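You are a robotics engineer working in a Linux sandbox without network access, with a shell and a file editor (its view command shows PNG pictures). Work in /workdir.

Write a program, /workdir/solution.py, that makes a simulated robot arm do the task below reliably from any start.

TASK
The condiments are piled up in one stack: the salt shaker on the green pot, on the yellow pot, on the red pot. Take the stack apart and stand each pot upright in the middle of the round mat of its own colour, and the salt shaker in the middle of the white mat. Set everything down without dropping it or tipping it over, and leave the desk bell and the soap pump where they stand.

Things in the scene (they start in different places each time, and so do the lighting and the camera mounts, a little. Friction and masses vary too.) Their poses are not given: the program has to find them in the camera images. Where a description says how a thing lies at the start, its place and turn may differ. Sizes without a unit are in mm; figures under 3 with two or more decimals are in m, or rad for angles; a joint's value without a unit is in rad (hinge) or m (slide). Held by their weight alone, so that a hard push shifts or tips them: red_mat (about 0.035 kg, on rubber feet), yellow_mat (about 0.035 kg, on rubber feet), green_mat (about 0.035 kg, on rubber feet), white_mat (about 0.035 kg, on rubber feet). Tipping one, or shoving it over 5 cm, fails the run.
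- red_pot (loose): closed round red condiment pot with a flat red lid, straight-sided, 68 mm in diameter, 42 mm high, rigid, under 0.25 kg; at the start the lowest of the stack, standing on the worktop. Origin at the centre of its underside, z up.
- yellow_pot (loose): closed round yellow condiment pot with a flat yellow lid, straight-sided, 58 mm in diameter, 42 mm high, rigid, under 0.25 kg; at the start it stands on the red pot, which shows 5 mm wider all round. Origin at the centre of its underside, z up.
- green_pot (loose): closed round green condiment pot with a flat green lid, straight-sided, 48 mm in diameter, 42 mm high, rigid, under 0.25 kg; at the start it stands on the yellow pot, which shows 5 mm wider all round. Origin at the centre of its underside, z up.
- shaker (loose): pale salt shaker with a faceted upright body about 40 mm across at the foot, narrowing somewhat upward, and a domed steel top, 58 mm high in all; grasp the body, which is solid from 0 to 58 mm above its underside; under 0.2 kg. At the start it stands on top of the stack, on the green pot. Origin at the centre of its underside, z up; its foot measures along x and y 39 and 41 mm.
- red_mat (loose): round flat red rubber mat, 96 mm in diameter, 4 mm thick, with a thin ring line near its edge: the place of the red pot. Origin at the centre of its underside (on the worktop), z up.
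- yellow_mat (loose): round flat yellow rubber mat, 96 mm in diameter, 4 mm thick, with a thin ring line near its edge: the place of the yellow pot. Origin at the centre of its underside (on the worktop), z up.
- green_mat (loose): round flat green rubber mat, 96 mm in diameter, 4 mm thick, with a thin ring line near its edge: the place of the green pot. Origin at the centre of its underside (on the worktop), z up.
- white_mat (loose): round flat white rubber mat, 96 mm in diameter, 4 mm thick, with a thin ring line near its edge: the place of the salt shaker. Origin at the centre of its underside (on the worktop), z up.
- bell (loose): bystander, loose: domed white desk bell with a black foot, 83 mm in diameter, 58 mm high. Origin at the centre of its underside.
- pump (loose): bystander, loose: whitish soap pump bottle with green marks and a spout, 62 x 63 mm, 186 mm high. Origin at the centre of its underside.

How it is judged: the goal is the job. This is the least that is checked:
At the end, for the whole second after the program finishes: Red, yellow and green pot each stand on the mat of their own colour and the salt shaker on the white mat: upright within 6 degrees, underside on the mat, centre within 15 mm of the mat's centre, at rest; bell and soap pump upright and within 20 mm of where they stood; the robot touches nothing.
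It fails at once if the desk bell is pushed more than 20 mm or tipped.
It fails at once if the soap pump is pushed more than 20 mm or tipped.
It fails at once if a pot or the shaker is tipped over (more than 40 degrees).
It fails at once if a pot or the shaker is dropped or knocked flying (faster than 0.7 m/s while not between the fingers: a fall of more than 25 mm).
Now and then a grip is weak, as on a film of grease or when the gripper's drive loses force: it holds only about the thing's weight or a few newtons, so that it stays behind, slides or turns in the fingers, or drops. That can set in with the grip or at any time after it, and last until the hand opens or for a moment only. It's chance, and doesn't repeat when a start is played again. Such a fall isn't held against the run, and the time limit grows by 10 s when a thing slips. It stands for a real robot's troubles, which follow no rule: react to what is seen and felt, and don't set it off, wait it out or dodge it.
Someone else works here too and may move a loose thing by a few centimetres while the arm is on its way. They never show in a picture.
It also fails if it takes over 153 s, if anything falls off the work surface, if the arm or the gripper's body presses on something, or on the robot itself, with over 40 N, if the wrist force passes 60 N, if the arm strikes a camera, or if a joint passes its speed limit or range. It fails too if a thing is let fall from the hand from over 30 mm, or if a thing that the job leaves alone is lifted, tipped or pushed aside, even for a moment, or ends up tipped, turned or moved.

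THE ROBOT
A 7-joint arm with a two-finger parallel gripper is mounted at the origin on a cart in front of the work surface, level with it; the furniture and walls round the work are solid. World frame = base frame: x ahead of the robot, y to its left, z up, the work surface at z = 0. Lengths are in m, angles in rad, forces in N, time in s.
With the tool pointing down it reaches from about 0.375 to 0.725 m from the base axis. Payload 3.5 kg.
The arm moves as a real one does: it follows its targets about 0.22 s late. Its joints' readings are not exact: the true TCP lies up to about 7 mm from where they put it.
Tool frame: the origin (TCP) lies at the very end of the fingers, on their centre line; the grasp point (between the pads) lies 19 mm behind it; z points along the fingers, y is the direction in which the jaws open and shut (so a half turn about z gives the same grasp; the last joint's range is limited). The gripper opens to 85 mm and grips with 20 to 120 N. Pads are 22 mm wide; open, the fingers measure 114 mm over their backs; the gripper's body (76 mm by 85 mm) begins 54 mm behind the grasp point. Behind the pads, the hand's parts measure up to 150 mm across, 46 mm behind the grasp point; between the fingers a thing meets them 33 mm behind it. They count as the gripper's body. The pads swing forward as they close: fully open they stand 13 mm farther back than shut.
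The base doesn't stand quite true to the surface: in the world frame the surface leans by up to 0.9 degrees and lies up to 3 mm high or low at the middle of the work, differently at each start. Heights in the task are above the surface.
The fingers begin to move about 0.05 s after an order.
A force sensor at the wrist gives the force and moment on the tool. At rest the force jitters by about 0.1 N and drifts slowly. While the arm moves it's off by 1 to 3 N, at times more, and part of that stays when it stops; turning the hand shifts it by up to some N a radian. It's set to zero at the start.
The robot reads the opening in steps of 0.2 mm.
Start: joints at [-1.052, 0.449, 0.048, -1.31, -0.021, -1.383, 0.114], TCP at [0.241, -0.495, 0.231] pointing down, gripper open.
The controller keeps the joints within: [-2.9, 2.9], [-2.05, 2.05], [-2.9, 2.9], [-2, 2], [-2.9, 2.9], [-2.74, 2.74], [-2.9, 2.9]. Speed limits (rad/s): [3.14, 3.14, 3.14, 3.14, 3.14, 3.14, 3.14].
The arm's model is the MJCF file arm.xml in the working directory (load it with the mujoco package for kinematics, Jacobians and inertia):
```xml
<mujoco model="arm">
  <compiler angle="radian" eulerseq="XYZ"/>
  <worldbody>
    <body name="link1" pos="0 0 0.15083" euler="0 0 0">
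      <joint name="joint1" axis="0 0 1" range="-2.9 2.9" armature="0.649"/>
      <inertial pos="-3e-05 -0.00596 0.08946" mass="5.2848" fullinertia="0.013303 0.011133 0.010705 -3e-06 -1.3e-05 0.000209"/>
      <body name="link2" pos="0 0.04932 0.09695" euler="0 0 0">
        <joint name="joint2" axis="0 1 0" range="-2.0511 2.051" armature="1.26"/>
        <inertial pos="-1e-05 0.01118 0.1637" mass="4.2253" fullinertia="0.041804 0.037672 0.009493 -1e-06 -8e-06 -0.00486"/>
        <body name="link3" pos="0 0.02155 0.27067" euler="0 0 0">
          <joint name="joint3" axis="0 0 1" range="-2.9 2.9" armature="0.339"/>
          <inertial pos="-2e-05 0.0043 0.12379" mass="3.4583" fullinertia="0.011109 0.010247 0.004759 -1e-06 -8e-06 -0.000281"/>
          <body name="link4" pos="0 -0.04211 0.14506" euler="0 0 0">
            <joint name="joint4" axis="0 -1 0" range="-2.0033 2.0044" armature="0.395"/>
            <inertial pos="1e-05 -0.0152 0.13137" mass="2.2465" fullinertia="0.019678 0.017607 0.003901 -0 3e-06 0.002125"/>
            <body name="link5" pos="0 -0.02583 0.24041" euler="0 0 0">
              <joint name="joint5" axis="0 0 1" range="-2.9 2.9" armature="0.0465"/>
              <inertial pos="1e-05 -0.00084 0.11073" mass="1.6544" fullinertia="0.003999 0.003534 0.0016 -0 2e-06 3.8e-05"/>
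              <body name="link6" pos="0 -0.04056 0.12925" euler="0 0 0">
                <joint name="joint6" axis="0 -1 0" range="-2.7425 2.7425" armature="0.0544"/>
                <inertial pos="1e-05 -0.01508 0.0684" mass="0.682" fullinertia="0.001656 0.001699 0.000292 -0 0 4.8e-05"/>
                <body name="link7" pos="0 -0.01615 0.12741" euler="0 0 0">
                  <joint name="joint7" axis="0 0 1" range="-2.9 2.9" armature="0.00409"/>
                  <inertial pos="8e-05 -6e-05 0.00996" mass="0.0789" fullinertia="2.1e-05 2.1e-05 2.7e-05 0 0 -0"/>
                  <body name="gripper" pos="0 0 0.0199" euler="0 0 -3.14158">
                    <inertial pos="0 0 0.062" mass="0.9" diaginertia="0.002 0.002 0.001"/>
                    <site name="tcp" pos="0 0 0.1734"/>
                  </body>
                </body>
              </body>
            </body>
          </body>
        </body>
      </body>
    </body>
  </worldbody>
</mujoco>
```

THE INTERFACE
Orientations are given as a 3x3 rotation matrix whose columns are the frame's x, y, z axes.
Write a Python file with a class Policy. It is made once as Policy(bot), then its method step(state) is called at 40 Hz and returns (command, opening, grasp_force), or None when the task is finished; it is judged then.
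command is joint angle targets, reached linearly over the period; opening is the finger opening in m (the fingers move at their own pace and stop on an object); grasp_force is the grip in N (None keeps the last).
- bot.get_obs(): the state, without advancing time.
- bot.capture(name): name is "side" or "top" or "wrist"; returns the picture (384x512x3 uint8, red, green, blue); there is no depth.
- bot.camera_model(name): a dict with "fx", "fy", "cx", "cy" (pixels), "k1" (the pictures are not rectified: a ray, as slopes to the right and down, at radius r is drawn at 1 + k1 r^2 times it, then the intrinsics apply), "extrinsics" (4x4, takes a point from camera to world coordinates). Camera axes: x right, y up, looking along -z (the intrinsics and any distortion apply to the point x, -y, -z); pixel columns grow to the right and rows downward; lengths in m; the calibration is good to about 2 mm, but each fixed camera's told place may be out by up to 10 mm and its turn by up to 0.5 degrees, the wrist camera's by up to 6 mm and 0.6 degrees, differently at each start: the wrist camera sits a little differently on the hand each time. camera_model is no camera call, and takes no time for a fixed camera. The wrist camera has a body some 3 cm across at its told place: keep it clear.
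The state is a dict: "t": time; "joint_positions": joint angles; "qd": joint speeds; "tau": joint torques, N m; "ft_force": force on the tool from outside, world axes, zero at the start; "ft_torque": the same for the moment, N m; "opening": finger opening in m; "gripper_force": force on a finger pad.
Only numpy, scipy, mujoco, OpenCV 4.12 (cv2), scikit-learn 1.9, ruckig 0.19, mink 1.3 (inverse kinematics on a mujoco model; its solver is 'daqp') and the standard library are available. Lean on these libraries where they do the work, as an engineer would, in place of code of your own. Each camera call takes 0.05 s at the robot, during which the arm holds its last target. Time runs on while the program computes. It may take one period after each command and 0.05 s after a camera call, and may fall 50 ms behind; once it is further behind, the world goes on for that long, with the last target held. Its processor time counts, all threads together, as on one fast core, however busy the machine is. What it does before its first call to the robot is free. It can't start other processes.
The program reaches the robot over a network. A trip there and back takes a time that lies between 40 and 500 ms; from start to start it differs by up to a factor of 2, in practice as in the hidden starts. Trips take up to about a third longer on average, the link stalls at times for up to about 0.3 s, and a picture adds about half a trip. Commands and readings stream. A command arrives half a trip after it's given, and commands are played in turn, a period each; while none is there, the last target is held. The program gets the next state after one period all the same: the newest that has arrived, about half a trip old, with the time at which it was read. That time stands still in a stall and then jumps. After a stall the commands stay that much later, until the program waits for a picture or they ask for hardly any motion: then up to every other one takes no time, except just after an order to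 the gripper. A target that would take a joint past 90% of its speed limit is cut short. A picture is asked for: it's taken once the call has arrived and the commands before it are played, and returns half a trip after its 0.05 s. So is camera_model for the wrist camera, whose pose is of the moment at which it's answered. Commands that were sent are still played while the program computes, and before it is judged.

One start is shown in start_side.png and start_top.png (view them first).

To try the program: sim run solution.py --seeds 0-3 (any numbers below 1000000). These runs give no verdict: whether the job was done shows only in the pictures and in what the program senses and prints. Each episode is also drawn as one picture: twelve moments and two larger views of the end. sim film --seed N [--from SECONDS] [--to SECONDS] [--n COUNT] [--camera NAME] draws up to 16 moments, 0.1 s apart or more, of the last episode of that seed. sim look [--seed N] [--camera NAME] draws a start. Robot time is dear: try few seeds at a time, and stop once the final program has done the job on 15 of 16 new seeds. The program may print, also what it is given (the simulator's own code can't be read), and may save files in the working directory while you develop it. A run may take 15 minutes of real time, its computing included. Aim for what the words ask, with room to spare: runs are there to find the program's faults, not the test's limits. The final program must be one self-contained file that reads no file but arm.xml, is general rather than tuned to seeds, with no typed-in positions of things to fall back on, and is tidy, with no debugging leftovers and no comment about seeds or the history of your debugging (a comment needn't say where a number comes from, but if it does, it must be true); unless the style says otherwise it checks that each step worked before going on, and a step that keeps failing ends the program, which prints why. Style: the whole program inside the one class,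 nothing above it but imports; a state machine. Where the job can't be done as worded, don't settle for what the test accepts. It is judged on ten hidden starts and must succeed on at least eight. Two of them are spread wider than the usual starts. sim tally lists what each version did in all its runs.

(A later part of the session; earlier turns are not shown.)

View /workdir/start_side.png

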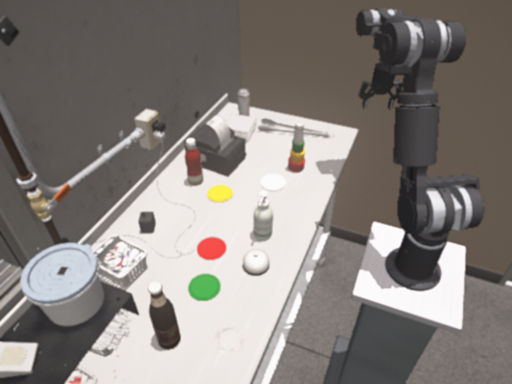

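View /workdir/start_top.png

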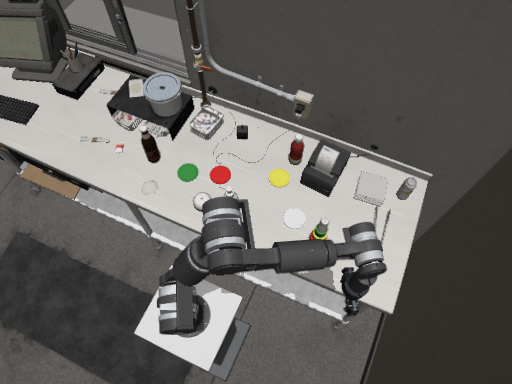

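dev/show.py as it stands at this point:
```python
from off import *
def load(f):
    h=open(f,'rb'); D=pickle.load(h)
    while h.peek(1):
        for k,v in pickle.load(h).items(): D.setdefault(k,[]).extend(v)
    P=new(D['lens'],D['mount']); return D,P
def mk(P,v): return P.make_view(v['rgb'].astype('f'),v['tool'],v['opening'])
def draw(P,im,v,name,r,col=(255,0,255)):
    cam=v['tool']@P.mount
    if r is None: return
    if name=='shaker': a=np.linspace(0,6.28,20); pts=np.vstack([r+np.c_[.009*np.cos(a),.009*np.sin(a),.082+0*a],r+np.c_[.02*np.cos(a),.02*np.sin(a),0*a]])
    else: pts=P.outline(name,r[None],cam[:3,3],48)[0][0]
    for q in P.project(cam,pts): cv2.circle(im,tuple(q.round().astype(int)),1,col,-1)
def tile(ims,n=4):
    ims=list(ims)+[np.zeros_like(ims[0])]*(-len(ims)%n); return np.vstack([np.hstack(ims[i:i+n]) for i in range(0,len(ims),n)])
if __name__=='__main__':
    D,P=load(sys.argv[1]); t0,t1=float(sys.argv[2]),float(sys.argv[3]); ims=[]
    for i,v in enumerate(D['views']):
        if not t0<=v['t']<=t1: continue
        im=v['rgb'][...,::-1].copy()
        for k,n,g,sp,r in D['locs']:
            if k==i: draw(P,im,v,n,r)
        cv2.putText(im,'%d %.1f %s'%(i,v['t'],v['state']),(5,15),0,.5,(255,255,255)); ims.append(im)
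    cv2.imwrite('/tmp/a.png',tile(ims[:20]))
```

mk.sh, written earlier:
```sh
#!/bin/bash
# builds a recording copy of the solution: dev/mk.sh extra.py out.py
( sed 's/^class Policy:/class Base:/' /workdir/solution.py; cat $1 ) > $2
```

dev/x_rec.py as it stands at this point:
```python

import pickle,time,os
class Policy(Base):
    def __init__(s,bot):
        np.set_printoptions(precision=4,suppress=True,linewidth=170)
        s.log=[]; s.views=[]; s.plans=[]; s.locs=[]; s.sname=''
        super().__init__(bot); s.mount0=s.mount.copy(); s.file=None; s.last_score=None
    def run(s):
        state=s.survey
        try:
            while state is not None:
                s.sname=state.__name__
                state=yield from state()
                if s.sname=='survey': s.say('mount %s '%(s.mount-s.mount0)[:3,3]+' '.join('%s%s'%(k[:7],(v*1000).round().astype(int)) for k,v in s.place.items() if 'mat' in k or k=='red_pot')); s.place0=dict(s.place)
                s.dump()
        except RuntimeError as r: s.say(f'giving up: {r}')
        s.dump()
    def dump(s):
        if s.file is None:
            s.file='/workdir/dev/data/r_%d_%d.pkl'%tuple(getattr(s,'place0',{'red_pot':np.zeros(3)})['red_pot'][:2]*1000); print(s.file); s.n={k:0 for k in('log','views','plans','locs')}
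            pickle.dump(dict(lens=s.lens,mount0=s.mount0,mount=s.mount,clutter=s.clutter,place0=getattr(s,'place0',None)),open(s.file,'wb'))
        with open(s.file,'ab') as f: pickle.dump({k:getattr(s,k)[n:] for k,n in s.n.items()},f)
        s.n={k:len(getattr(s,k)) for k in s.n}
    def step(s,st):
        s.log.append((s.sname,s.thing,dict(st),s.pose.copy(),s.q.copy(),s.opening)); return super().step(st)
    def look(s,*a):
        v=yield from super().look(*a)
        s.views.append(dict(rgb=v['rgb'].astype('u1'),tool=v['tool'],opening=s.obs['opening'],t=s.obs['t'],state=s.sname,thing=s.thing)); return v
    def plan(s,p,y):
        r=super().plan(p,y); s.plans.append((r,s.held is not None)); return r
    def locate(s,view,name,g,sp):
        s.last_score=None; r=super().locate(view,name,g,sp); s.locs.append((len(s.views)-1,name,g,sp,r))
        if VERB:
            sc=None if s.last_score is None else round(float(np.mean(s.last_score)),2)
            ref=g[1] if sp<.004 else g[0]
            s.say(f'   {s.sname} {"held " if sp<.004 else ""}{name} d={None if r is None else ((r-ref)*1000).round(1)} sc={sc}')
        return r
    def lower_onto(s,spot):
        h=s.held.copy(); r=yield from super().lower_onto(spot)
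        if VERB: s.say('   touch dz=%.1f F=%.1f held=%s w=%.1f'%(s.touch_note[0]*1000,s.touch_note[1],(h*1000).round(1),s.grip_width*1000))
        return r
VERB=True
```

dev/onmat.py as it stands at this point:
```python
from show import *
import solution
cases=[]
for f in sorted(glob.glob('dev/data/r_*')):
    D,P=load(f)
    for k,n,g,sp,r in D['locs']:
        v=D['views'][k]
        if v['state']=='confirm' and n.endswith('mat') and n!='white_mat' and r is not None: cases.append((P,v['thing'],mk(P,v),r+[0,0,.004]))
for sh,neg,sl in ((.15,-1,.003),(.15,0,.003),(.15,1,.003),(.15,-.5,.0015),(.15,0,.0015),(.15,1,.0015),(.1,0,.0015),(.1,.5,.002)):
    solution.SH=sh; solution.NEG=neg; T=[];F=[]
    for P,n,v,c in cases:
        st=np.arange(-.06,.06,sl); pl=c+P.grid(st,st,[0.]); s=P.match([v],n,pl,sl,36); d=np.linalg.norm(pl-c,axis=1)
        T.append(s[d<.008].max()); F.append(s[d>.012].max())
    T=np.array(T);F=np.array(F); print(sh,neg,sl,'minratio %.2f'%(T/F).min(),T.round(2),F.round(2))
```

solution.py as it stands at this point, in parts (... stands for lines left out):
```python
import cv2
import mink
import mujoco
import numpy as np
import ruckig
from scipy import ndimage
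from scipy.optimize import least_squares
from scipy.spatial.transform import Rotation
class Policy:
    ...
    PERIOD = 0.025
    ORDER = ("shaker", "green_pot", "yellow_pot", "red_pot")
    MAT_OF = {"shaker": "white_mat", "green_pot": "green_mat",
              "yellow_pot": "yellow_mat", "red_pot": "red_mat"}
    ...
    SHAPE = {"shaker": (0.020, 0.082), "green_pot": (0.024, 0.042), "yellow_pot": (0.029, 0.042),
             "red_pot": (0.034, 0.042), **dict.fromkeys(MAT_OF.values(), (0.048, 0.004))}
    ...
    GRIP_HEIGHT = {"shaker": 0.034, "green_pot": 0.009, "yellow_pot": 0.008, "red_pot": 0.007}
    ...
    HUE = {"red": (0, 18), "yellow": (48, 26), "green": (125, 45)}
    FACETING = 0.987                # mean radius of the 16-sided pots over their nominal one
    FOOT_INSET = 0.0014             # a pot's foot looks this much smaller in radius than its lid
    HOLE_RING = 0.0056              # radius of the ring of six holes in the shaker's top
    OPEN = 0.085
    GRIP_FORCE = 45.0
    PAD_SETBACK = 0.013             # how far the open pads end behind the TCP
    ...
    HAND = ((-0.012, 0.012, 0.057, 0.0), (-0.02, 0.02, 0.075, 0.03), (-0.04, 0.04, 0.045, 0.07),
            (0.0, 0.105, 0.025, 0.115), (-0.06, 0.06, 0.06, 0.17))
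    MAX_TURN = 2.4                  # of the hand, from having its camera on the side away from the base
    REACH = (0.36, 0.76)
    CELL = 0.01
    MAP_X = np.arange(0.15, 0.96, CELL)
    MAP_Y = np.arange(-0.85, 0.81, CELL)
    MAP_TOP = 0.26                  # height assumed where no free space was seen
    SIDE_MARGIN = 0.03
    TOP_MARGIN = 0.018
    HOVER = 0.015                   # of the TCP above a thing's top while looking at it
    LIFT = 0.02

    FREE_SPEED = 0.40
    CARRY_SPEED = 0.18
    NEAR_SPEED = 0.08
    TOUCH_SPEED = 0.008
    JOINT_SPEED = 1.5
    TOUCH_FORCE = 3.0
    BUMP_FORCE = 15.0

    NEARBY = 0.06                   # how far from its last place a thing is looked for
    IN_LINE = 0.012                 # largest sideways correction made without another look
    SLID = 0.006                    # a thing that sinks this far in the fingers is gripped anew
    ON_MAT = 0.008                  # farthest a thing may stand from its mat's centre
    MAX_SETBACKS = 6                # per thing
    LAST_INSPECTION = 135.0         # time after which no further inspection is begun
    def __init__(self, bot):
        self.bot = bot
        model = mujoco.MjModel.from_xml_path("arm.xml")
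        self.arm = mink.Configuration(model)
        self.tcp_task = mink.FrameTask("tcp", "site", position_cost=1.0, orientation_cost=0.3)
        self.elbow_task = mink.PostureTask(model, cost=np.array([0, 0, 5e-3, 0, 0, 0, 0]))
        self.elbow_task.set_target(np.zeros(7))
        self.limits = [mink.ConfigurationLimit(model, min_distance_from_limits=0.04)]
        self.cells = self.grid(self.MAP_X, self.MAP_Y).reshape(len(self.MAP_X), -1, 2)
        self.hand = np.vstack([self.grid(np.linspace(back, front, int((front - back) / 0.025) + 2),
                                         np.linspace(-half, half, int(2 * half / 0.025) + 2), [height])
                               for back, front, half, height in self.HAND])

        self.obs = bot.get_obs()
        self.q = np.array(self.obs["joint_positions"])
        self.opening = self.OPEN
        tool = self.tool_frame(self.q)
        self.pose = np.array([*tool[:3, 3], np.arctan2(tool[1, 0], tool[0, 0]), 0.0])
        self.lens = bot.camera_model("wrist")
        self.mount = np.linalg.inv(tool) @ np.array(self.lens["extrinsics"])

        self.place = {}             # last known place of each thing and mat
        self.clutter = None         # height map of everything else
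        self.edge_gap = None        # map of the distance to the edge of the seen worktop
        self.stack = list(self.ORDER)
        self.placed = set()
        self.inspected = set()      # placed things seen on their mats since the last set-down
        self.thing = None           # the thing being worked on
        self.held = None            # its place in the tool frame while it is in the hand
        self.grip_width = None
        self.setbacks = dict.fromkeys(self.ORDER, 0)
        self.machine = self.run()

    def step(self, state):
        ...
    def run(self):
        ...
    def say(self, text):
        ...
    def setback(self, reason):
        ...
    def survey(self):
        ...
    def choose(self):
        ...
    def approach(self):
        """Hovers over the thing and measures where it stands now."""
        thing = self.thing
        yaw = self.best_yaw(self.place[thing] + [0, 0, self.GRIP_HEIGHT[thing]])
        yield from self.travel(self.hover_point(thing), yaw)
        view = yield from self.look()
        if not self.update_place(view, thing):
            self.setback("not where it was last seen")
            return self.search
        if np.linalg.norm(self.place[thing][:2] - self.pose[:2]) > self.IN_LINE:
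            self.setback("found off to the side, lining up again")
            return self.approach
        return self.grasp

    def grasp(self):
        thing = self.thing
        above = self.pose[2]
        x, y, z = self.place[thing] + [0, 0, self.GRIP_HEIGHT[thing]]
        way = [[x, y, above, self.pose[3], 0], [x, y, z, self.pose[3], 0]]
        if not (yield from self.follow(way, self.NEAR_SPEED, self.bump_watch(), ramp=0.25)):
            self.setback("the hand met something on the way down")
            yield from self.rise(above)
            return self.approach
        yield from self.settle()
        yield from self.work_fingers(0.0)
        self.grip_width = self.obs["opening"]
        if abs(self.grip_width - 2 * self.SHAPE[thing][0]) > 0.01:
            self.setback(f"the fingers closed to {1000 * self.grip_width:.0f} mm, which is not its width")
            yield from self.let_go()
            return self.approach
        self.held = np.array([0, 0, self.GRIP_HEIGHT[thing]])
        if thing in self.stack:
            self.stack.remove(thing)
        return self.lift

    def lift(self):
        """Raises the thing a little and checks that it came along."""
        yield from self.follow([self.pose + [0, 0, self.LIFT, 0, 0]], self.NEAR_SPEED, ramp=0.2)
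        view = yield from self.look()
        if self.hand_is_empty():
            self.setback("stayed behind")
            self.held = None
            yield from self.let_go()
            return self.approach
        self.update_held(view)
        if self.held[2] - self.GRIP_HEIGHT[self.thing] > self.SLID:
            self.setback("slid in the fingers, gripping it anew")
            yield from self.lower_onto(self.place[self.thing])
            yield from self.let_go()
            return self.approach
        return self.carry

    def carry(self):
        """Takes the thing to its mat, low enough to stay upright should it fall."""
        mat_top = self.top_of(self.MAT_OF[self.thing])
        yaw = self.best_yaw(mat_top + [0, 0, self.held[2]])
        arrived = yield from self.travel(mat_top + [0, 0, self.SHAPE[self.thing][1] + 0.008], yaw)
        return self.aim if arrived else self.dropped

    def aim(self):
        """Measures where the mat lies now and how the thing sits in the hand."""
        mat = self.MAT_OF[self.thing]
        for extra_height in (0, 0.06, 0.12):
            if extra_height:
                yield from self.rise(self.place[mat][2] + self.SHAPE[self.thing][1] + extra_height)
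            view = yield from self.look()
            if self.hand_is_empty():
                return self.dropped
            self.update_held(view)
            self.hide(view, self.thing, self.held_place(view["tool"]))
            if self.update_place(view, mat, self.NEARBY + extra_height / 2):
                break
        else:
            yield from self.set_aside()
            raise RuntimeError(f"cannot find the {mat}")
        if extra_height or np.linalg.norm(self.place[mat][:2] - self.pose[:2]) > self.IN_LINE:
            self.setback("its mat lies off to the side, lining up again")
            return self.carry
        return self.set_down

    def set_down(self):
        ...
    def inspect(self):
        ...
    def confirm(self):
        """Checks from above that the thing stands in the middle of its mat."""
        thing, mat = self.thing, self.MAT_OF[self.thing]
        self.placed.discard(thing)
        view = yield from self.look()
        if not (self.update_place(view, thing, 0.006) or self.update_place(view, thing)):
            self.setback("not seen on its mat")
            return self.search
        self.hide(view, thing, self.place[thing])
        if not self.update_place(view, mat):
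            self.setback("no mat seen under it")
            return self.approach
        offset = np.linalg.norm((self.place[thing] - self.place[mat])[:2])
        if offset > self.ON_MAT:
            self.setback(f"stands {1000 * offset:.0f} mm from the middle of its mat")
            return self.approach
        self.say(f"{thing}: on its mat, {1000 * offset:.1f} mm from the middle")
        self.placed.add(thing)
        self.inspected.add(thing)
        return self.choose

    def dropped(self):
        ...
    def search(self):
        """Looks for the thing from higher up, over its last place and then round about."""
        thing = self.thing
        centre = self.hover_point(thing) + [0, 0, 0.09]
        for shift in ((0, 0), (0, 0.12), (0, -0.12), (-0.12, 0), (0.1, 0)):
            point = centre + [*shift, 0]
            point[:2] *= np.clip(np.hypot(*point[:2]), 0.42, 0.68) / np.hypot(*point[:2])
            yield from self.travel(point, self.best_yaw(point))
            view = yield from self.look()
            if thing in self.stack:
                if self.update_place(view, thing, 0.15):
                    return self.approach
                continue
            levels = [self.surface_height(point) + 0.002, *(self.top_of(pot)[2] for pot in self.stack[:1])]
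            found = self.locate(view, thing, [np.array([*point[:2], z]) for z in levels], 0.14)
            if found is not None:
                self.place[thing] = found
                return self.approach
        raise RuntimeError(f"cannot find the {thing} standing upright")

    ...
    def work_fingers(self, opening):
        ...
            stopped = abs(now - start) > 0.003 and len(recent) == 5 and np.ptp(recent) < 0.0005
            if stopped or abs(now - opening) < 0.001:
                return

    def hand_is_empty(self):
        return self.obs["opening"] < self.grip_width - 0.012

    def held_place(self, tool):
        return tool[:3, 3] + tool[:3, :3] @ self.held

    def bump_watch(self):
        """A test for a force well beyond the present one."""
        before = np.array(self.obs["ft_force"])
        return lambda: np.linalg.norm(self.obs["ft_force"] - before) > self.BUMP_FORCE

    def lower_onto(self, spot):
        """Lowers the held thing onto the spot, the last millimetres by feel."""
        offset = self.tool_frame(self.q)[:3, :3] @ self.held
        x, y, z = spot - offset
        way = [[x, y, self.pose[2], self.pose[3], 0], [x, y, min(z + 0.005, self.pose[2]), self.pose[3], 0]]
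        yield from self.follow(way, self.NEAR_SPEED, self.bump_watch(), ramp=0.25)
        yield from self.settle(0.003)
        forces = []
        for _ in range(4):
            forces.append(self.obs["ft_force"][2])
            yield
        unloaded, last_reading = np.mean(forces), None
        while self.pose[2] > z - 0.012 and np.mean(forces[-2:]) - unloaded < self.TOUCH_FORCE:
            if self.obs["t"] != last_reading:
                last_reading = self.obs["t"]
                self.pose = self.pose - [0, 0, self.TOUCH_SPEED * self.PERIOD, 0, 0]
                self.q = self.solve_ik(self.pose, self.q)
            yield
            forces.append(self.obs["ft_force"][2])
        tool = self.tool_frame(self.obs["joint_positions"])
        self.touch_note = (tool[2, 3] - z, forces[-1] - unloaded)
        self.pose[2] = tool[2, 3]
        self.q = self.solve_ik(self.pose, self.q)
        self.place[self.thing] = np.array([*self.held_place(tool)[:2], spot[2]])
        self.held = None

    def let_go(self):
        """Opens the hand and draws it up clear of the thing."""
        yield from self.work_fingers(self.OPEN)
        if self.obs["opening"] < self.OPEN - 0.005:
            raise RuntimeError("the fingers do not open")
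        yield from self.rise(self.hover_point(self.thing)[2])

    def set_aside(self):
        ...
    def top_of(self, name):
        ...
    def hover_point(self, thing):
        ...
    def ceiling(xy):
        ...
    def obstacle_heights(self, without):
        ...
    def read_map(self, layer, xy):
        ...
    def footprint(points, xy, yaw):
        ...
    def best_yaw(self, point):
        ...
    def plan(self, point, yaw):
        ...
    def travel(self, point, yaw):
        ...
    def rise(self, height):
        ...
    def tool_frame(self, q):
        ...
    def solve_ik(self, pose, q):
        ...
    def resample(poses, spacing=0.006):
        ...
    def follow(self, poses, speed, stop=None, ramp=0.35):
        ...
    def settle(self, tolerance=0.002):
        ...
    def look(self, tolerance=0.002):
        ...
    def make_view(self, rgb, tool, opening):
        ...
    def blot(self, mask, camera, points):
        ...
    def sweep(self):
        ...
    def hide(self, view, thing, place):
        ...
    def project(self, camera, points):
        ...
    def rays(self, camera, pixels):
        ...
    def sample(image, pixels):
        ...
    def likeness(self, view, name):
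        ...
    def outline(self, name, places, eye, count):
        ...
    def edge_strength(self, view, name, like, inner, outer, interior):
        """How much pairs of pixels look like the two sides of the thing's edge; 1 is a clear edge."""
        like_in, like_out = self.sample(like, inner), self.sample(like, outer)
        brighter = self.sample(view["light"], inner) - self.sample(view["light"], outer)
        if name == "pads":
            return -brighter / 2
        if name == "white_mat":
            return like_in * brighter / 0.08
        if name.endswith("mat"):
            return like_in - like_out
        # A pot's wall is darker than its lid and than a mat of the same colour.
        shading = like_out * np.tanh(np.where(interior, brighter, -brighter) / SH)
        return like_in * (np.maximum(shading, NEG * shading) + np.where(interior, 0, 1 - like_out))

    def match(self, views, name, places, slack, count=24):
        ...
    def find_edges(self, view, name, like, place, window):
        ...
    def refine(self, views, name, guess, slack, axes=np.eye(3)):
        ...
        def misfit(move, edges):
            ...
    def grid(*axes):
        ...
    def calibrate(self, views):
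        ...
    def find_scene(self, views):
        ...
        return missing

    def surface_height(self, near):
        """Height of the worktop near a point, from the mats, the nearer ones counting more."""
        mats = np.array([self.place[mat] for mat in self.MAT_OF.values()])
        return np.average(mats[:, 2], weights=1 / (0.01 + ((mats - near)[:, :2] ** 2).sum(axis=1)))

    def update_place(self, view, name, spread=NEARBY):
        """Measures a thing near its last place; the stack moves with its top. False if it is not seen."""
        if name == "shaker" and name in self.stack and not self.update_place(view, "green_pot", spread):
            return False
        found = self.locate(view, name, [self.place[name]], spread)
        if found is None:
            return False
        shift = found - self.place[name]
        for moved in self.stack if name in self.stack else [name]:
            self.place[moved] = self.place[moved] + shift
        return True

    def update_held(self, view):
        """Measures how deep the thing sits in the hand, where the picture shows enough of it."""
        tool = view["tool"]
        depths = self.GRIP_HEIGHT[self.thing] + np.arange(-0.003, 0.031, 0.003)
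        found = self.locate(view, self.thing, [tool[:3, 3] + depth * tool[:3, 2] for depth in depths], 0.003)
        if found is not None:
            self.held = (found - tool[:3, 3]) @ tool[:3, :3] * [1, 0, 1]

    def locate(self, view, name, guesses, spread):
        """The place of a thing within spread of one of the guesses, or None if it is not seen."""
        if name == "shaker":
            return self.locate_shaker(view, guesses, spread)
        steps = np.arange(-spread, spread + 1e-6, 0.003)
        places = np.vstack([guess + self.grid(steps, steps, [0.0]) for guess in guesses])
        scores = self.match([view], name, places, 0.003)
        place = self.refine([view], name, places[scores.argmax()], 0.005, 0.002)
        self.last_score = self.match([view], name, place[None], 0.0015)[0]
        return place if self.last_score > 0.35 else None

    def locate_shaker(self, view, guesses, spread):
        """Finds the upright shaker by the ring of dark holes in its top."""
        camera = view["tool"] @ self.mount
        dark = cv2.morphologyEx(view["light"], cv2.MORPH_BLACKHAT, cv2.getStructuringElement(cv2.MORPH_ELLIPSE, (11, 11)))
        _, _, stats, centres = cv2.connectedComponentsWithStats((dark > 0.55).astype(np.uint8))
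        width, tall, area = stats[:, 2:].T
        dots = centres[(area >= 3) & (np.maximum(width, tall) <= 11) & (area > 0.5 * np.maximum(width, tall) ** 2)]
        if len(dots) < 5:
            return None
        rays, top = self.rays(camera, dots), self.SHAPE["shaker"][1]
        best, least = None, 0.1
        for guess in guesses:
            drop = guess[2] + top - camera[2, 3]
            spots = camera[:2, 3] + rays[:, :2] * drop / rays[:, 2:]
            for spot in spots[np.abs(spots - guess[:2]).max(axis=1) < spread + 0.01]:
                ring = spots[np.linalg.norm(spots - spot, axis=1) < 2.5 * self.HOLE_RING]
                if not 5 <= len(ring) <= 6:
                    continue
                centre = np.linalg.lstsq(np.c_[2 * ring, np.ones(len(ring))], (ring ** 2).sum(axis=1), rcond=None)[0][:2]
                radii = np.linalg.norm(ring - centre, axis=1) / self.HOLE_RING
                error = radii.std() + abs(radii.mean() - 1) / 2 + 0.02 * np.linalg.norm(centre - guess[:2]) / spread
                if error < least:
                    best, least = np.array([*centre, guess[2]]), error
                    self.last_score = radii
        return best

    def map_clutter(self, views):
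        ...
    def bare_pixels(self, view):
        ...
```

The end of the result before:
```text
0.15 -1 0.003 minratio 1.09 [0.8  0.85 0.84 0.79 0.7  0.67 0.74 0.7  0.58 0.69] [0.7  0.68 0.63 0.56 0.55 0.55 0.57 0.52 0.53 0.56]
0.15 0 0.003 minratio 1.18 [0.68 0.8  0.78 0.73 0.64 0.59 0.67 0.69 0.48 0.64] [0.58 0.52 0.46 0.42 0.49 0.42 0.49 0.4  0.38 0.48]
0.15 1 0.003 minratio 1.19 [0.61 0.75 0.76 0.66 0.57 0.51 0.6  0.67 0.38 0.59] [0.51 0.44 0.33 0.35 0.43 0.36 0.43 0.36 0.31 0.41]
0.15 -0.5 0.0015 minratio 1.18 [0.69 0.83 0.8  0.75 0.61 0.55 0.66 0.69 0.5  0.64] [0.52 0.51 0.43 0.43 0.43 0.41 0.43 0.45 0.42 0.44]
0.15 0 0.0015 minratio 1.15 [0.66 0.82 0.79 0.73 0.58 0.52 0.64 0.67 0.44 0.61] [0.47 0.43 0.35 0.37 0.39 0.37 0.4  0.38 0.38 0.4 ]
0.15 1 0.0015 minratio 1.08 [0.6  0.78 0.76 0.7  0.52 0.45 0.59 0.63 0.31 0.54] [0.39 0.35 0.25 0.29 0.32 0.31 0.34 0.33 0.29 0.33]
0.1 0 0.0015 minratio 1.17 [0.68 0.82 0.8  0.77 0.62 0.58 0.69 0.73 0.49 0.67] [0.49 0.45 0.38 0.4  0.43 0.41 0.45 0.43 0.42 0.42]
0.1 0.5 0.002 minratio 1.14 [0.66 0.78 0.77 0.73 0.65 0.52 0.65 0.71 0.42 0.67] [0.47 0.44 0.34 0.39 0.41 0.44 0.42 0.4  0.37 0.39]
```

```bash
cd /workdir; python - <<'E'
s=open('solution.py').read()
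def rep(a,b,n=1):
    global s
    assert s.count(a)>=1,a
    s=s.replace(a,b)
def between(a,b,new):
    global s
    i=s.index(a); j=s.index(b,i); s=s[:i]+new+s[j:]
rep('''        shading = like_out * np.tanh(np.where(interior, brighter, -brighter) / SH)
        return like_in * (np.maximum(shading, NEG * shading) + np.where(interior, 0, 1 - like_out))''',
'''        shading = np.tanh(np.maximum(np.where(interior, brighter, -brighter), 0) / 0.15)
        return like_in * (like_out * shading + np.where(interior, 0, 1 - like_out))''')
between('    def update_place(','    def locate_shaker(','''    def support_height(self, near):
        """Height of the worktop, or of a mat, under a loose thing."""
        for mat in self.MAT_OF.values():
            if np.linalg.norm((self.place[mat] - near)[:2]) < self.SHAPE[mat][0]:
                return self.top_of(mat)[2]
        return self.surface_height(near)

    def update_place(self, view, name, spread=NEARBY):
        """Measures a thing near its last place; the stack moves with its top. False if it is not seen."""
        if name == "shaker" and name in self.stack and not self.update_place(view, "green_pot", spread):
            return False
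        found = self.locate(view, name, [self.place[name]], spread)
        if found is None:
            return False
        # Only mats and stacked pots stand out well enough for their size to tell their height.
        if name.endswith("mat") or name.endswith("pot") and name in self.stack:
            with_height = self.refine([view], name, found, 0.004)
            if abs(with_height[2] - found[2]) < 0.01:
                found = with_height
        shift = found - self.place[name]
        for moved in self.stack if name in self.stack else [name]:
            self.place[moved] = self.place[moved] + shift
        return True

    def measure_slide(self, view):
        """How far the held thing has sunk in the fingers, or None if it no longer hangs straight."""
        thing, origin, down = self.thing, view["tool"][:3, 3], view["tool"][:3, 2]
        slides = np.arange(-0.004, 0.032, 0.002)
        places = origin + (self.GRIP_HEIGHT[thing] + slides[:, None]) * down
        if thing == "shaker":
            # Its holes lie below the edge of the picture until it sinks.
            found = self.locate_shaker(view, places, 0.002)
            return 0.0 if found is None else (found - origin) @ down - self.GRIP_HEIGHT[thing]
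        scores = self.match([view], thing, places, 0.001, 72)
        self.last_score = scores.max()
        return slides[(scores - 3 * np.abs(slides)).argmax()] if scores.max() > 0.2 else None

    def locate(self, view, name, guesses, spread):
        """The place of a thing within spread of one of the guesses and at its height; None if it is not seen."""
        if name == "shaker":
            return self.locate_shaker(view, guesses, spread)
        steps = np.arange(-spread, spread + 1e-6, 0.003)
        moves = self.grid(steps, steps, [0.0])
        places = np.vstack([guess + moves for guess in guesses])
        unmoved = np.tile(np.linalg.norm(moves, axis=1) < 0.008, len(guesses))
        scores = self.match([view], name, places, 0.003, 36)
        best = (scores + 0.08 * unmoved).argmax()
        self.last_score = scores[best]
        if scores[best] < 0.35:
            return None
        return self.refine([view], name, places[best], 0.005, np.eye(3)[:2])

''')
rep('''        if not (self.update_place(view, thing, 0.006) or self.update_place(view, thing)):''','''        if not self.update_place(view, thing):''')
rep('''        self.held = None            # its place in the tool frame while it is in the hand''','''        self.held = None            # while it is in the hand: how far its underside is below the TCP''')
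rep("self.held = np.array([0, 0, self.GRIP_HEIGHT[thing]])","self.held = self.GRIP_HEIGHT[thing]")
rep('''        self.update_held(view)
        if self.held[2] - self.GRIP_HEIGHT[self.thing] > self.SLID:
            self.setback("slid in the fingers, gripping it anew")''','''        if not self.check_hold(view):
            self.setback("slid or turned in the fingers, gripping it anew")''')
rep('''            self.update_held(view)
            self.hide(view, self.thing, self.held_place(view["tool"]))''','''            if not self.check_hold(view):
                self.say(f"{self.thing}: slid or turned in the fingers, setting it down with extra care")
            self.hide(view, self.thing, view["tool"][:3, 3] - [0, 0, self.held])''')
rep("self.held[2]","self.held")
between('    def held_place(','    def bump_watch(','''    def check_hold(self, view):
        """Whether the thing still sits as it was gripped. Notes how low it may now hang."""
        slide = self.measure_slide(view)
        self.held = self.GRIP_HEIGHT[self.thing] + (self.LIFT if slide is None else max(slide, 0))
        return slide is not None and slide < self.SLID

''')
between('    def lower_onto(','    def let_go(','''    def lower_onto(self, spot):
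        """Lowers the held thing onto the spot, the last stretch slowly and by feel."""
        x, y, z = spot
        slow_from = min(z + self.held + self.TOUCH_ZONE, self.pose[2])
        lowest = z + self.GRIP_HEIGHT[self.thing] - 0.007
        way = [[x, y, self.pose[2], self.pose[3], 0], [x, y, slow_from, self.pose[3], 0]]
        yield from self.follow(way, self.NEAR_SPEED, self.bump_watch(), ramp=0.25)
        yield from self.settle(0.003)
        forces = []
        for _ in range(4):
            forces.append(self.obs["ft_force"][2])
            yield
        hanging, last_reading = np.mean(forces), None
        while self.pose[2] > lowest and np.mean(forces[-2:]) - hanging < self.TOUCH_FORCE:
            if self.obs["t"] != last_reading:       # no moving blind while the link stalls
                last_reading = self.obs["t"]
                self.pose = self.pose - [0, 0, self.TOUCH_SPEED * self.PERIOD, 0, 0]
                self.q = self.solve_ik(self.pose, self.q)
            yield
            forces.append(self.obs["ft_force"][2])
        self.pose[2] = self.tool_frame(self.obs["joint_positions"])[2, 3]
        self.touch_note = (self.pose[2] - z - self.GRIP_HEIGHT[self.thing], forces[-1] - hanging)
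        self.q = self.solve_ik(self.pose, self.q)
        self.place[self.thing], self.held = np.array(spot), None

''')
rep('''    TOUCH_FORCE = 3.0
''','''    TOUCH_ZONE = 0.011              # stretch above the expected touch that is covered at that speed
    TOUCH_FORCE = 3.0
''')
rep('''            if found is not None:
                self.place[thing] = found
                return self.approach''','''            if found is not None:
                if found[2] == levels[0]:
                    found[2] = self.support_height(found)
                self.place[thing] = found
                return self.approach''')
open('solution.py','w').write(s)
s=open('dev/x_rec.py').read()
s=s.replace("h=s.held.copy()","h=s.held").replace("(h*1000).round(1)","round(h*1000,1)")
between('    def locate(','    def lower_onto','''    def update_place(s,view,name,*a):
        s.last_score=None; p=s.place[name].copy(); r=super().update_place(view,name,*a); s.locs.append((len(s.views)-1,name,None,None,s.place[name].copy() if r else None))
        if VERB: s.say(f'   {s.sname} {name} d={((s.place[name]-p)*1000).round(1) if r else None} sc={None if s.last_score is None else round(float(np.mean(s.last_score)),2)}')
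        return r
    def measure_slide(s,view):
        s.last_score=None; r=super().measure_slide(view)
        if VERB: s.say(f'   {s.sname} slide={r if r is None else round(r*1000,1)} sc={None if s.last_score is None else round(float(np.mean(s.last_score)),2)} open={s.obs["opening"]*1000:.1f} gf={s.obs["gripper_force"]:.0f}')
        return r
''')
open('dev/x_rec.py','w').write(s)
E
cat > dev/slide.py <<'E'
from show import *
for f in sorted(glob.glob('dev/data/r_*')):
    D,P=load(f)
    for v in D['views']:
        if v['state'] in('lift','aim'):
            P.thing=v['thing']; P.last_score=0; print(f[9:],v['state'],v['thing'],P.measure_slide(mk(P,v)),np.round(P.last_score,2))
E
python dev/slide.py; mkdir -p dev/old; mv dev/data/r_* dev/old; dev/mk.sh dev/x_rec.py dev/t.py; sim run dev/t.py --seeds 1,3,4
```

```text
r_534_146.pkl lift shaker 0.0 0
r_534_146.pkl aim shaker 0.0 0
r_534_146.pkl lift green_pot 0.002 0.64
r_534_146.pkl aim green_pot 0.002 0.6
r_534_146.pkl lift yellow_pot 0.0 0.79
r_534_146.pkl lift yellow_pot 0.002 0.65
r_534_146.pkl aim yellow_pot 0.002 0.68
r_534_146.pkl lift red_pot 0.004 0.69
r_534_146.pkl aim red_pot 0.004 0.65
r_534_146.pkl aim red_pot 0.004 0.65
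r_534_38.pkl lift shaker 0.0 0
r_534_38.pkl aim shaker 0.0 0
r_534_38.pkl lift green_pot -0.002 0.8
r_534_38.pkl lift green_pot 0.0 0.7
r_534_38.pkl lift green_pot 0.0 0.68
r_534_38.pkl lift green_pot -0.002 0.76
r_534_38.pkl aim green_pot -0.002 0.72
r_636_254.pkl lift shaker 0.0 0
r_636_254.pkl aim shaker 0.0 0
r_636_254.pkl lift green_pot 0.0 0.52
r_636_254.pkl aim green_pot 0.0 0.48
r_636_254.pkl lift yellow_pot 0.0 0.55
r_636_254.pkl aim yellow_pot 0.0 0.52
r_636_254.pkl lift red_pot 0.002 0.64
r_636_254.pkl aim red_pot 0.002 0.54
seed 1: ran (73.35 s, 3.59 s of it while the program computed)
  peaks (forces smoothed over 0.04 s; joint_speed as a share of its limit): {'wrist_N': 13.99, 'joint_speed': 0.48}
  printed:
    [ 11.6 s] mount [ 0.0039  0.0036 -0.0001] white_m[ 478 -114   -3] green_m[ 440 -295   -2] yellow_[588 162  -4] red_mat[710 -98  -5] red_pot[534  32  -3]
    /workdir/dev/data/r_534_32.pkl
    [ 17.5 s]    approach green_pot d=[ 0.8  4.6 -1.9] sc=0.41
    [ 17.5 s]    approach shaker d=[ 1.8  3.5 -1.9] sc=1.01
    [ 20.7 s]    lift slide=0.0 sc=None open=32.3 gf=45
    [ 22.8 s]    aim slide=0.0 sc=None open=32.3 gf=45
    [ 22.8 s]    aim white_mat d=[-1.5  1.6  0.7] sc=0.82
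    [ 26.1 s]    touch dz=-2.0 F=6.5 held=34.0 w=32.5
    [ 28.0 s]    confirm shaker d=[ 1.2 -0.5  0. ] sc=1.0
    [ 28.0 s]    confirm white_mat d=[ 0.3  0.2 -0.1] sc=0.82
    [ 28.0 s] shaker: on its mat, 1.1 mm from the middle
    [ 29.6 s]    approach green_pot d=[-0.6  1.4  1. ] sc=0.82
    [ 32.4 s]    lift slide=-2.0 sc=0.76 open=47.1 gf=46
    [ 35.7 s]    aim slide=-2.0 sc=0.71 open=47.1 gf=46
    [ 35.7 s]    aim green_mat d=[-0.2  2.1  1.5] sc=0.78
    [ 38.6 s]    touch dz=-1.4 F=6.3 held=9.0 w=47.1
    [ 40.2 s]    confirm green_pot d=[ 0.8 -0.6  0. ] sc=0.7
    [ 40.2 s]    confirm green_mat d=[0.1 0.1 0.6] sc=0.82
    [ 40.2 s] green_pot: on its mat, 0.9 mm from the middle
    [ 42.2 s]    approach yellow_pot d=[-0.5 -2.   1.7] sc=0.84
    [ 45.0 s]    lift slide=0.0 sc=0.73 open=57.0 gf=48
    [ 46.8 s]    aim slide=0.0 sc=0.72 open=57.0 gf=48
    [ 46.8 s]    aim yellow_mat d=[-0.7 -0.7  1. ] sc=0.79
    [ 49.6 s]    touch dz=-0.1 F=5.6 held=8.0 w=57.0
    [ 51.1 s]    confirm yellow_pot d=[ 0.2 -0.   0. ] sc=0.78
    [ 51.1 s]    confirm yellow_mat d=[ 0.1 -0.2  0.7] sc=0.79
    [ 51.1 s] yellow_pot: on its mat, 0.2 mm from the middle
    [ 53.0 s]    approach red_pot d=[-0.2  2.3  0.3] sc=0.83
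    [ 55.8 s]    lift slide=0.0 sc=0.77 open=67.0 gf=50
    [ 60.1 s]    aim slide=2.0 sc=0.73 open=67.0 gf=51
    [ 60.1 s]    aim red_mat d=[-5.4 -0.9  0.5] sc=0.79
    [ 62.9 s]    touch dz=2.0 F=4.0 held=9.0 w=67.0
    [ 64.3 s]    confirm red_pot d=[1.  0.2 0. ] sc=0.83
    [ 64.3 s]    confirm red_mat d=[ 0.3 -0.2  1. ] sc=0.78
    [ 64.3 s] red_pot: on its mat, 0.8 mm from the middle
    [ 67.1 s]    confirm shaker d=[-2.2 -0.2  0. ] sc=0.99
    [ 67.1 s]    confirm white_mat d=[-1.5 -0.4 -0.2] sc=0.82
    [ 67.1 s] shaker: on its mat, 0.5 mm from the middle
    [ 68.7 s]    confirm green_pot d=[-2.  -0.6  0. ] sc=0.73
    [ 68.7 s]    confirm green_mat d=[-2.2 -0.5 -1.1] sc=0.82
    [ 68.7 s] green_pot: on its mat, 1.2 mm from the middle
    [ 71.2 s]    confirm yellow_pot d=[0.5 0.4 0. ] sc=0.79
    [ 71.2 s]    confirm yellow_mat d=[ 0.2  0.6 -0.6] sc=0.81
    [ 71.2 s] yellow_pot: on its mat, 0.4 mm from the middle
    [ 72.0 s] done: everything was seen standing on its mat
seed 3: ran (82.38 s, 3.11 s of it while the program computed)
  peaks (forces smoothed over 0.04 s; joint_speed as a share of its limit): {'wrist_N': 18.9, 'joint_speed': 0.48}; upsets: ['red_mat was moved 25 mm at 21.0 s']
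  printed:
    [ 11.5 s] mount [ 0.001  -0.0007  0.0016] white_m[428 122  -7] green_m[ 513 -166   -8] yellow_[ 484 -411   -8] red_mat[496 288  -4] red_pot[444 -10  -7]
    /workdir/dev/data/r_444_-9.pkl
    [ 17.0 s]    approach green_pot d=[-2.9  1.5 -2.1] sc=0.48
    [ 17.0 s]    approach shaker d=[-5.3  1.4 -2.1] sc=1.0
    [ 20.2 s]    lift slide=0.0 sc=1.0 open=32.5 gf=45
    [ 22.2 s]    aim slide=-0.0 sc=1.0 open=32.5 gf=45
    [ 22.2 s]    aim white_mat d=[-1.6  2.1  1. ] sc=0.75
    [ 25.4 s]    touch dz=-1.7 F=6.4 held=34.0 w=32.5
    [ 27.2 s]    confirm shaker d=[0.  1.5 0. ] sc=0.99
    [ 27.2 s]    confirm white_mat d=[0.2 0.1 0.9] sc=0.7
    [ 27.2 s] shaker: on its mat, 1.4 mm from the middle
    [ 28.8 s]    approach green_pot d=[2.2 0.2 0.7] sc=0.78
    [ 31.7 s]    lift slide=0.0 sc=0.69 open=47.1 gf=46
    [ 33.8 s]    aim slide=0.0 sc=0.68 open=47.1 gf=46
    [ 33.8 s]    aim green_mat d=[-1.5  0.7  1.4] sc=0.79
    [ 36.7 s]    touch dz=-1.4 F=6.2 held=9.0 w=47.1
    [ 38.3 s]    confirm green_pot d=[ 0.6 -0.7  0. ] sc=0.74
    [ 38.3 s]    confirm green_mat d=[0.  0.3 0.4] sc=0.82
    [ 38.3 s] green_pot: on its mat, 1.1 mm from the middle
    [ 40.3 s]    approach yellow_pot d=[ 0.7 -1.   2.7] sc=0.76
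    [ 43.1 s]    lift slide=0.0 sc=0.71 open=57.0 gf=48
    [ 46.6 s]    aim slide=0.0 sc=0.66 open=57.0 gf=48
    [ 46.6 s]    aim yellow_mat d=[-2.   1.5 -0. ] sc=0.78
    [ 48.9 s]    touch dz=4.0 F=3.8 held=8.0 w=57.0
    [ 50.3 s]    confirm yellow_pot d=[-0.5 -0.3  0. ] sc=0.72
    [ 50.3 s]    confirm yellow_mat d=[-0.3 -0.2  0.8] sc=0.8
    [ 50.3 s] yellow_pot: on its mat, 0.2 mm from the middle
    [ 52.5 s]    approach red_pot d=[-0.8 -0.2 -0.5] sc=0.81
    [ 55.3 s]    lift slide=20.0 sc=0.72 open=67.6 gf=8
    [ 55.3 s] red_pot: slid or turned in the fingers, gripping it anew
    [ 59.0 s]    touch dz=-5.1 F=1.6 held=27.0 w=67.0
    [ 60.5 s]    approach red_pot d=[-0.5 -0.2  0. ] sc=0.81
    [ 63.2 s]    lift slide=0.0 sc=0.72 open=67.0 gf=51
    [ 66.5 s]    aim slide=0.0 sc=0.65 open=67.0 gf=51
    [ 66.5 s]    aim red_mat d=[-11.6  21.    0.9] sc=0.68
    [ 66.5 s] red_pot: its mat lies off to the side, lining up again
    [ 69.6 s]    aim slide=0.0 sc=0.62 open=67.0 gf=51
    [ 69.6 s]    aim red_mat d=[-2.9  2.  -1.3] sc=0.78
    [ 72.4 s]    touch dz=2.4 F=4.8 held=7.0 w=67.0
    [ 74.0 s]    confirm red_pot d=[-0.1 -0.1  0. ] sc=0.73
    [ 74.0 s]    confirm red_mat d=[0.  0.2 0.9] sc=0.78
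    [ 74.0 s] red_pot: on its mat, 0.4 mm from the middle
    [ 76.2 s]    confirm shaker d=[ 0.5 -0.9  0. ] sc=0.99
    [ 76.2 s]    confirm white_mat d=[ 0.6 -0.9 -0.5] sc=0.82
    [ 76.2 s] shaker: on its mat, 1.4 mm from the middle
    [ 78.2 s]    confirm green_pot d=[0.4 0.2 0. ] sc=0.74
    [ 78.2 s]    confirm green_mat d=[ 0.1  0.2 -0.7] sc=0.82
    [ 78.2 s] green_pot: on its mat, 1.3 mm from the middle
    [ 80.2 s]    confirm yellow_pot d=[-0.1 -0.3  0. ] sc=0.73
    [ 80.2 s]    confirm yellow_mat d=[-0.2 -0.1 -0.6] sc=0.81
    [ 80.2 s] yellow_pot: on its mat, 0.2 mm from the middle
    [ 81.0 s] done: everything was seen standing on its mat
seed 4: ran (83.01 s, 3.37 s of it while the program computed)
  peaks (forces smoothed over 0.04 s; joint_speed as a share of its limit): {'wrist_N': 15.92, 'joint_speed': 0.44}
  printed:
    [ 12.4 s] mount [ 0.0006 -0.0006 -0.0058] white_m[555 248  -3] green_m[614 381  -5] yellow_[460 122   1] red_mat[474 -99   0] red_pot[636  14  -1]
    /workdir/dev/data/r_636_14.pkl
    [ 18.3 s]    approach green_pot d=[-1.1  3.5 -3.6] sc=0.49
    [ 18.3 s]    approach shaker d=[-1.   4.2 -3.6] sc=1.01
    [ 21.6 s]    lift slide=18.0 sc=1.01 open=31.2 gf=5
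    [ 21.6 s] shaker: slid or turned in the fingers, gripping it anew
    [ 25.2 s]    touch dz=-4.6 F=0.8 held=52.0 w=32.5
    [ 27.1 s]    approach shaker d=[ 0.6 -0.   0. ] sc=1.02
    [ 30.3 s]    lift slide=-2.0 sc=1.01 open=32.5 gf=45
    [ 32.9 s]    aim slide=-2.0 sc=1.01 open=32.5 gf=45
    [ 32.9 s]    aim white_mat d=[-0.9 -0.3  1.5] sc=0.68
    [ 36.2 s]    touch dz=-2.4 F=4.0 held=34.0 w=32.5
    [ 38.2 s]    confirm shaker d=[ 2.  -0.3  0. ] sc=1.0
    [ 38.2 s]    confirm white_mat d=[ 0.3 -0.2  0.2] sc=0.76
    [ 38.2 s] shaker: on its mat, 1.7 mm from the middle
    [ 40.1 s]    approach green_pot d=[ 0.4 -0.7  1.7] sc=0.79
    [ 43.1 s]    lift slide=-2.0 sc=0.78 open=47.1 gf=46
    [ 47.6 s]    aim slide=0.0 sc=0.72 open=47.1 gf=46
    [ 47.6 s]    aim green_mat d=[-1.1 -3.4  2.8] sc=0.79
    [ 50.5 s]    touch dz=-0.5 F=4.0 held=9.0 w=47.1
    [ 52.2 s]    confirm green_pot d=[0.4 0.1 0. ] sc=0.77
    [ 52.2 s]    confirm green_mat d=[0.1 0.3 0.8] sc=0.82
    [ 52.2 s] green_pot: on its mat, 0.4 mm from the middle
    [ 54.5 s]    approach yellow_pot d=[ 0.2 -2.6  2.2] sc=0.83
    [ 57.5 s]    lift slide=0.0 sc=0.76 open=57.0 gf=48
    [ 59.8 s]    aim slide=0.0 sc=0.81 open=57.0 gf=48
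    [ 59.8 s]    aim yellow_mat d=[-1.6  1.1  0.4] sc=0.78
    [ 62.6 s]    touch dz=0.3 F=6.1 held=8.0 w=57.0
    [ 64.2 s]    confirm yellow_pot d=[0.2 0.2 0. ] sc=0.76
    [ 64.2 s]    confirm yellow_mat d=[0.4 0.1 0. ] sc=0.8
    [ 64.2 s] yellow_pot: on its mat, 0.2 mm from the middle
    [ 66.0 s]    approach red_pot d=[-0.   1.4 -0.6] sc=0.82
    [ 68.8 s]    lift slide=0.0 sc=0.78 open=67.0 gf=51
    [ 71.1 s]    aim slide=8.0 sc=0.85 open=66.5 gf=53
    [ 71.1 s] red_pot: slid or turned in the fingers, setting it down with extra care
    [ 71.1 s]    aim red_mat d=[-0.3  2.   1. ] sc=0.78
    [ 73.9 s]    touch dz=8.8 F=5.2 held=15.0 w=67.0
    [ 75.3 s]    confirm red_pot d=[ 0.5 -0.3  0. ] sc=0.83
    [ 75.3 s]    confirm red_mat d=[ 0.4 -0.   0.4] sc=0.78
    [ 75.3 s] red_pot: on its mat, 0.3 mm from the middle
    [ 77.2 s]    confirm yellow_pot d=[0.5 0.3 0. ] sc=0.74
    [ 77.2 s]    confirm yellow_mat d=[ 0.4  0.4 -0. ] sc=0.81
    [ 77.2 s] yellow_pot: on its mat, 0.1 mm from the middle
    [ 78.9 s]    confirm shaker d=[ 0.1 -0.7  0. ] sc=0.99
    [ 78.9 s]    confirm white_mat d=[ 0.2 -0.5 -0.3] sc=0.76
    [ 78.9 s] shaker: on its mat, 1.7 mm from the middle
    [ 80.8 s]    confirm green_pot d=[ 0.2 -0.2  0. ] sc=0.77
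    [ 80.8 s]    confirm green_mat d=[ 0.2  0.1 -0.6] sc=0.83
    [ 80.8 s] green_pot: on its mat, 0.6 mm from the middle
    [ 81.6 s] done: everything was seen standing on its mat
seed 1 drawn, picture: /workdir/pics/film_14_1.png
seed 3 drawn, picture: /workdir/pics/film_14_3.png
seed 4 drawn, picture: /workdir/pics/film_14_4.png
3 run
```

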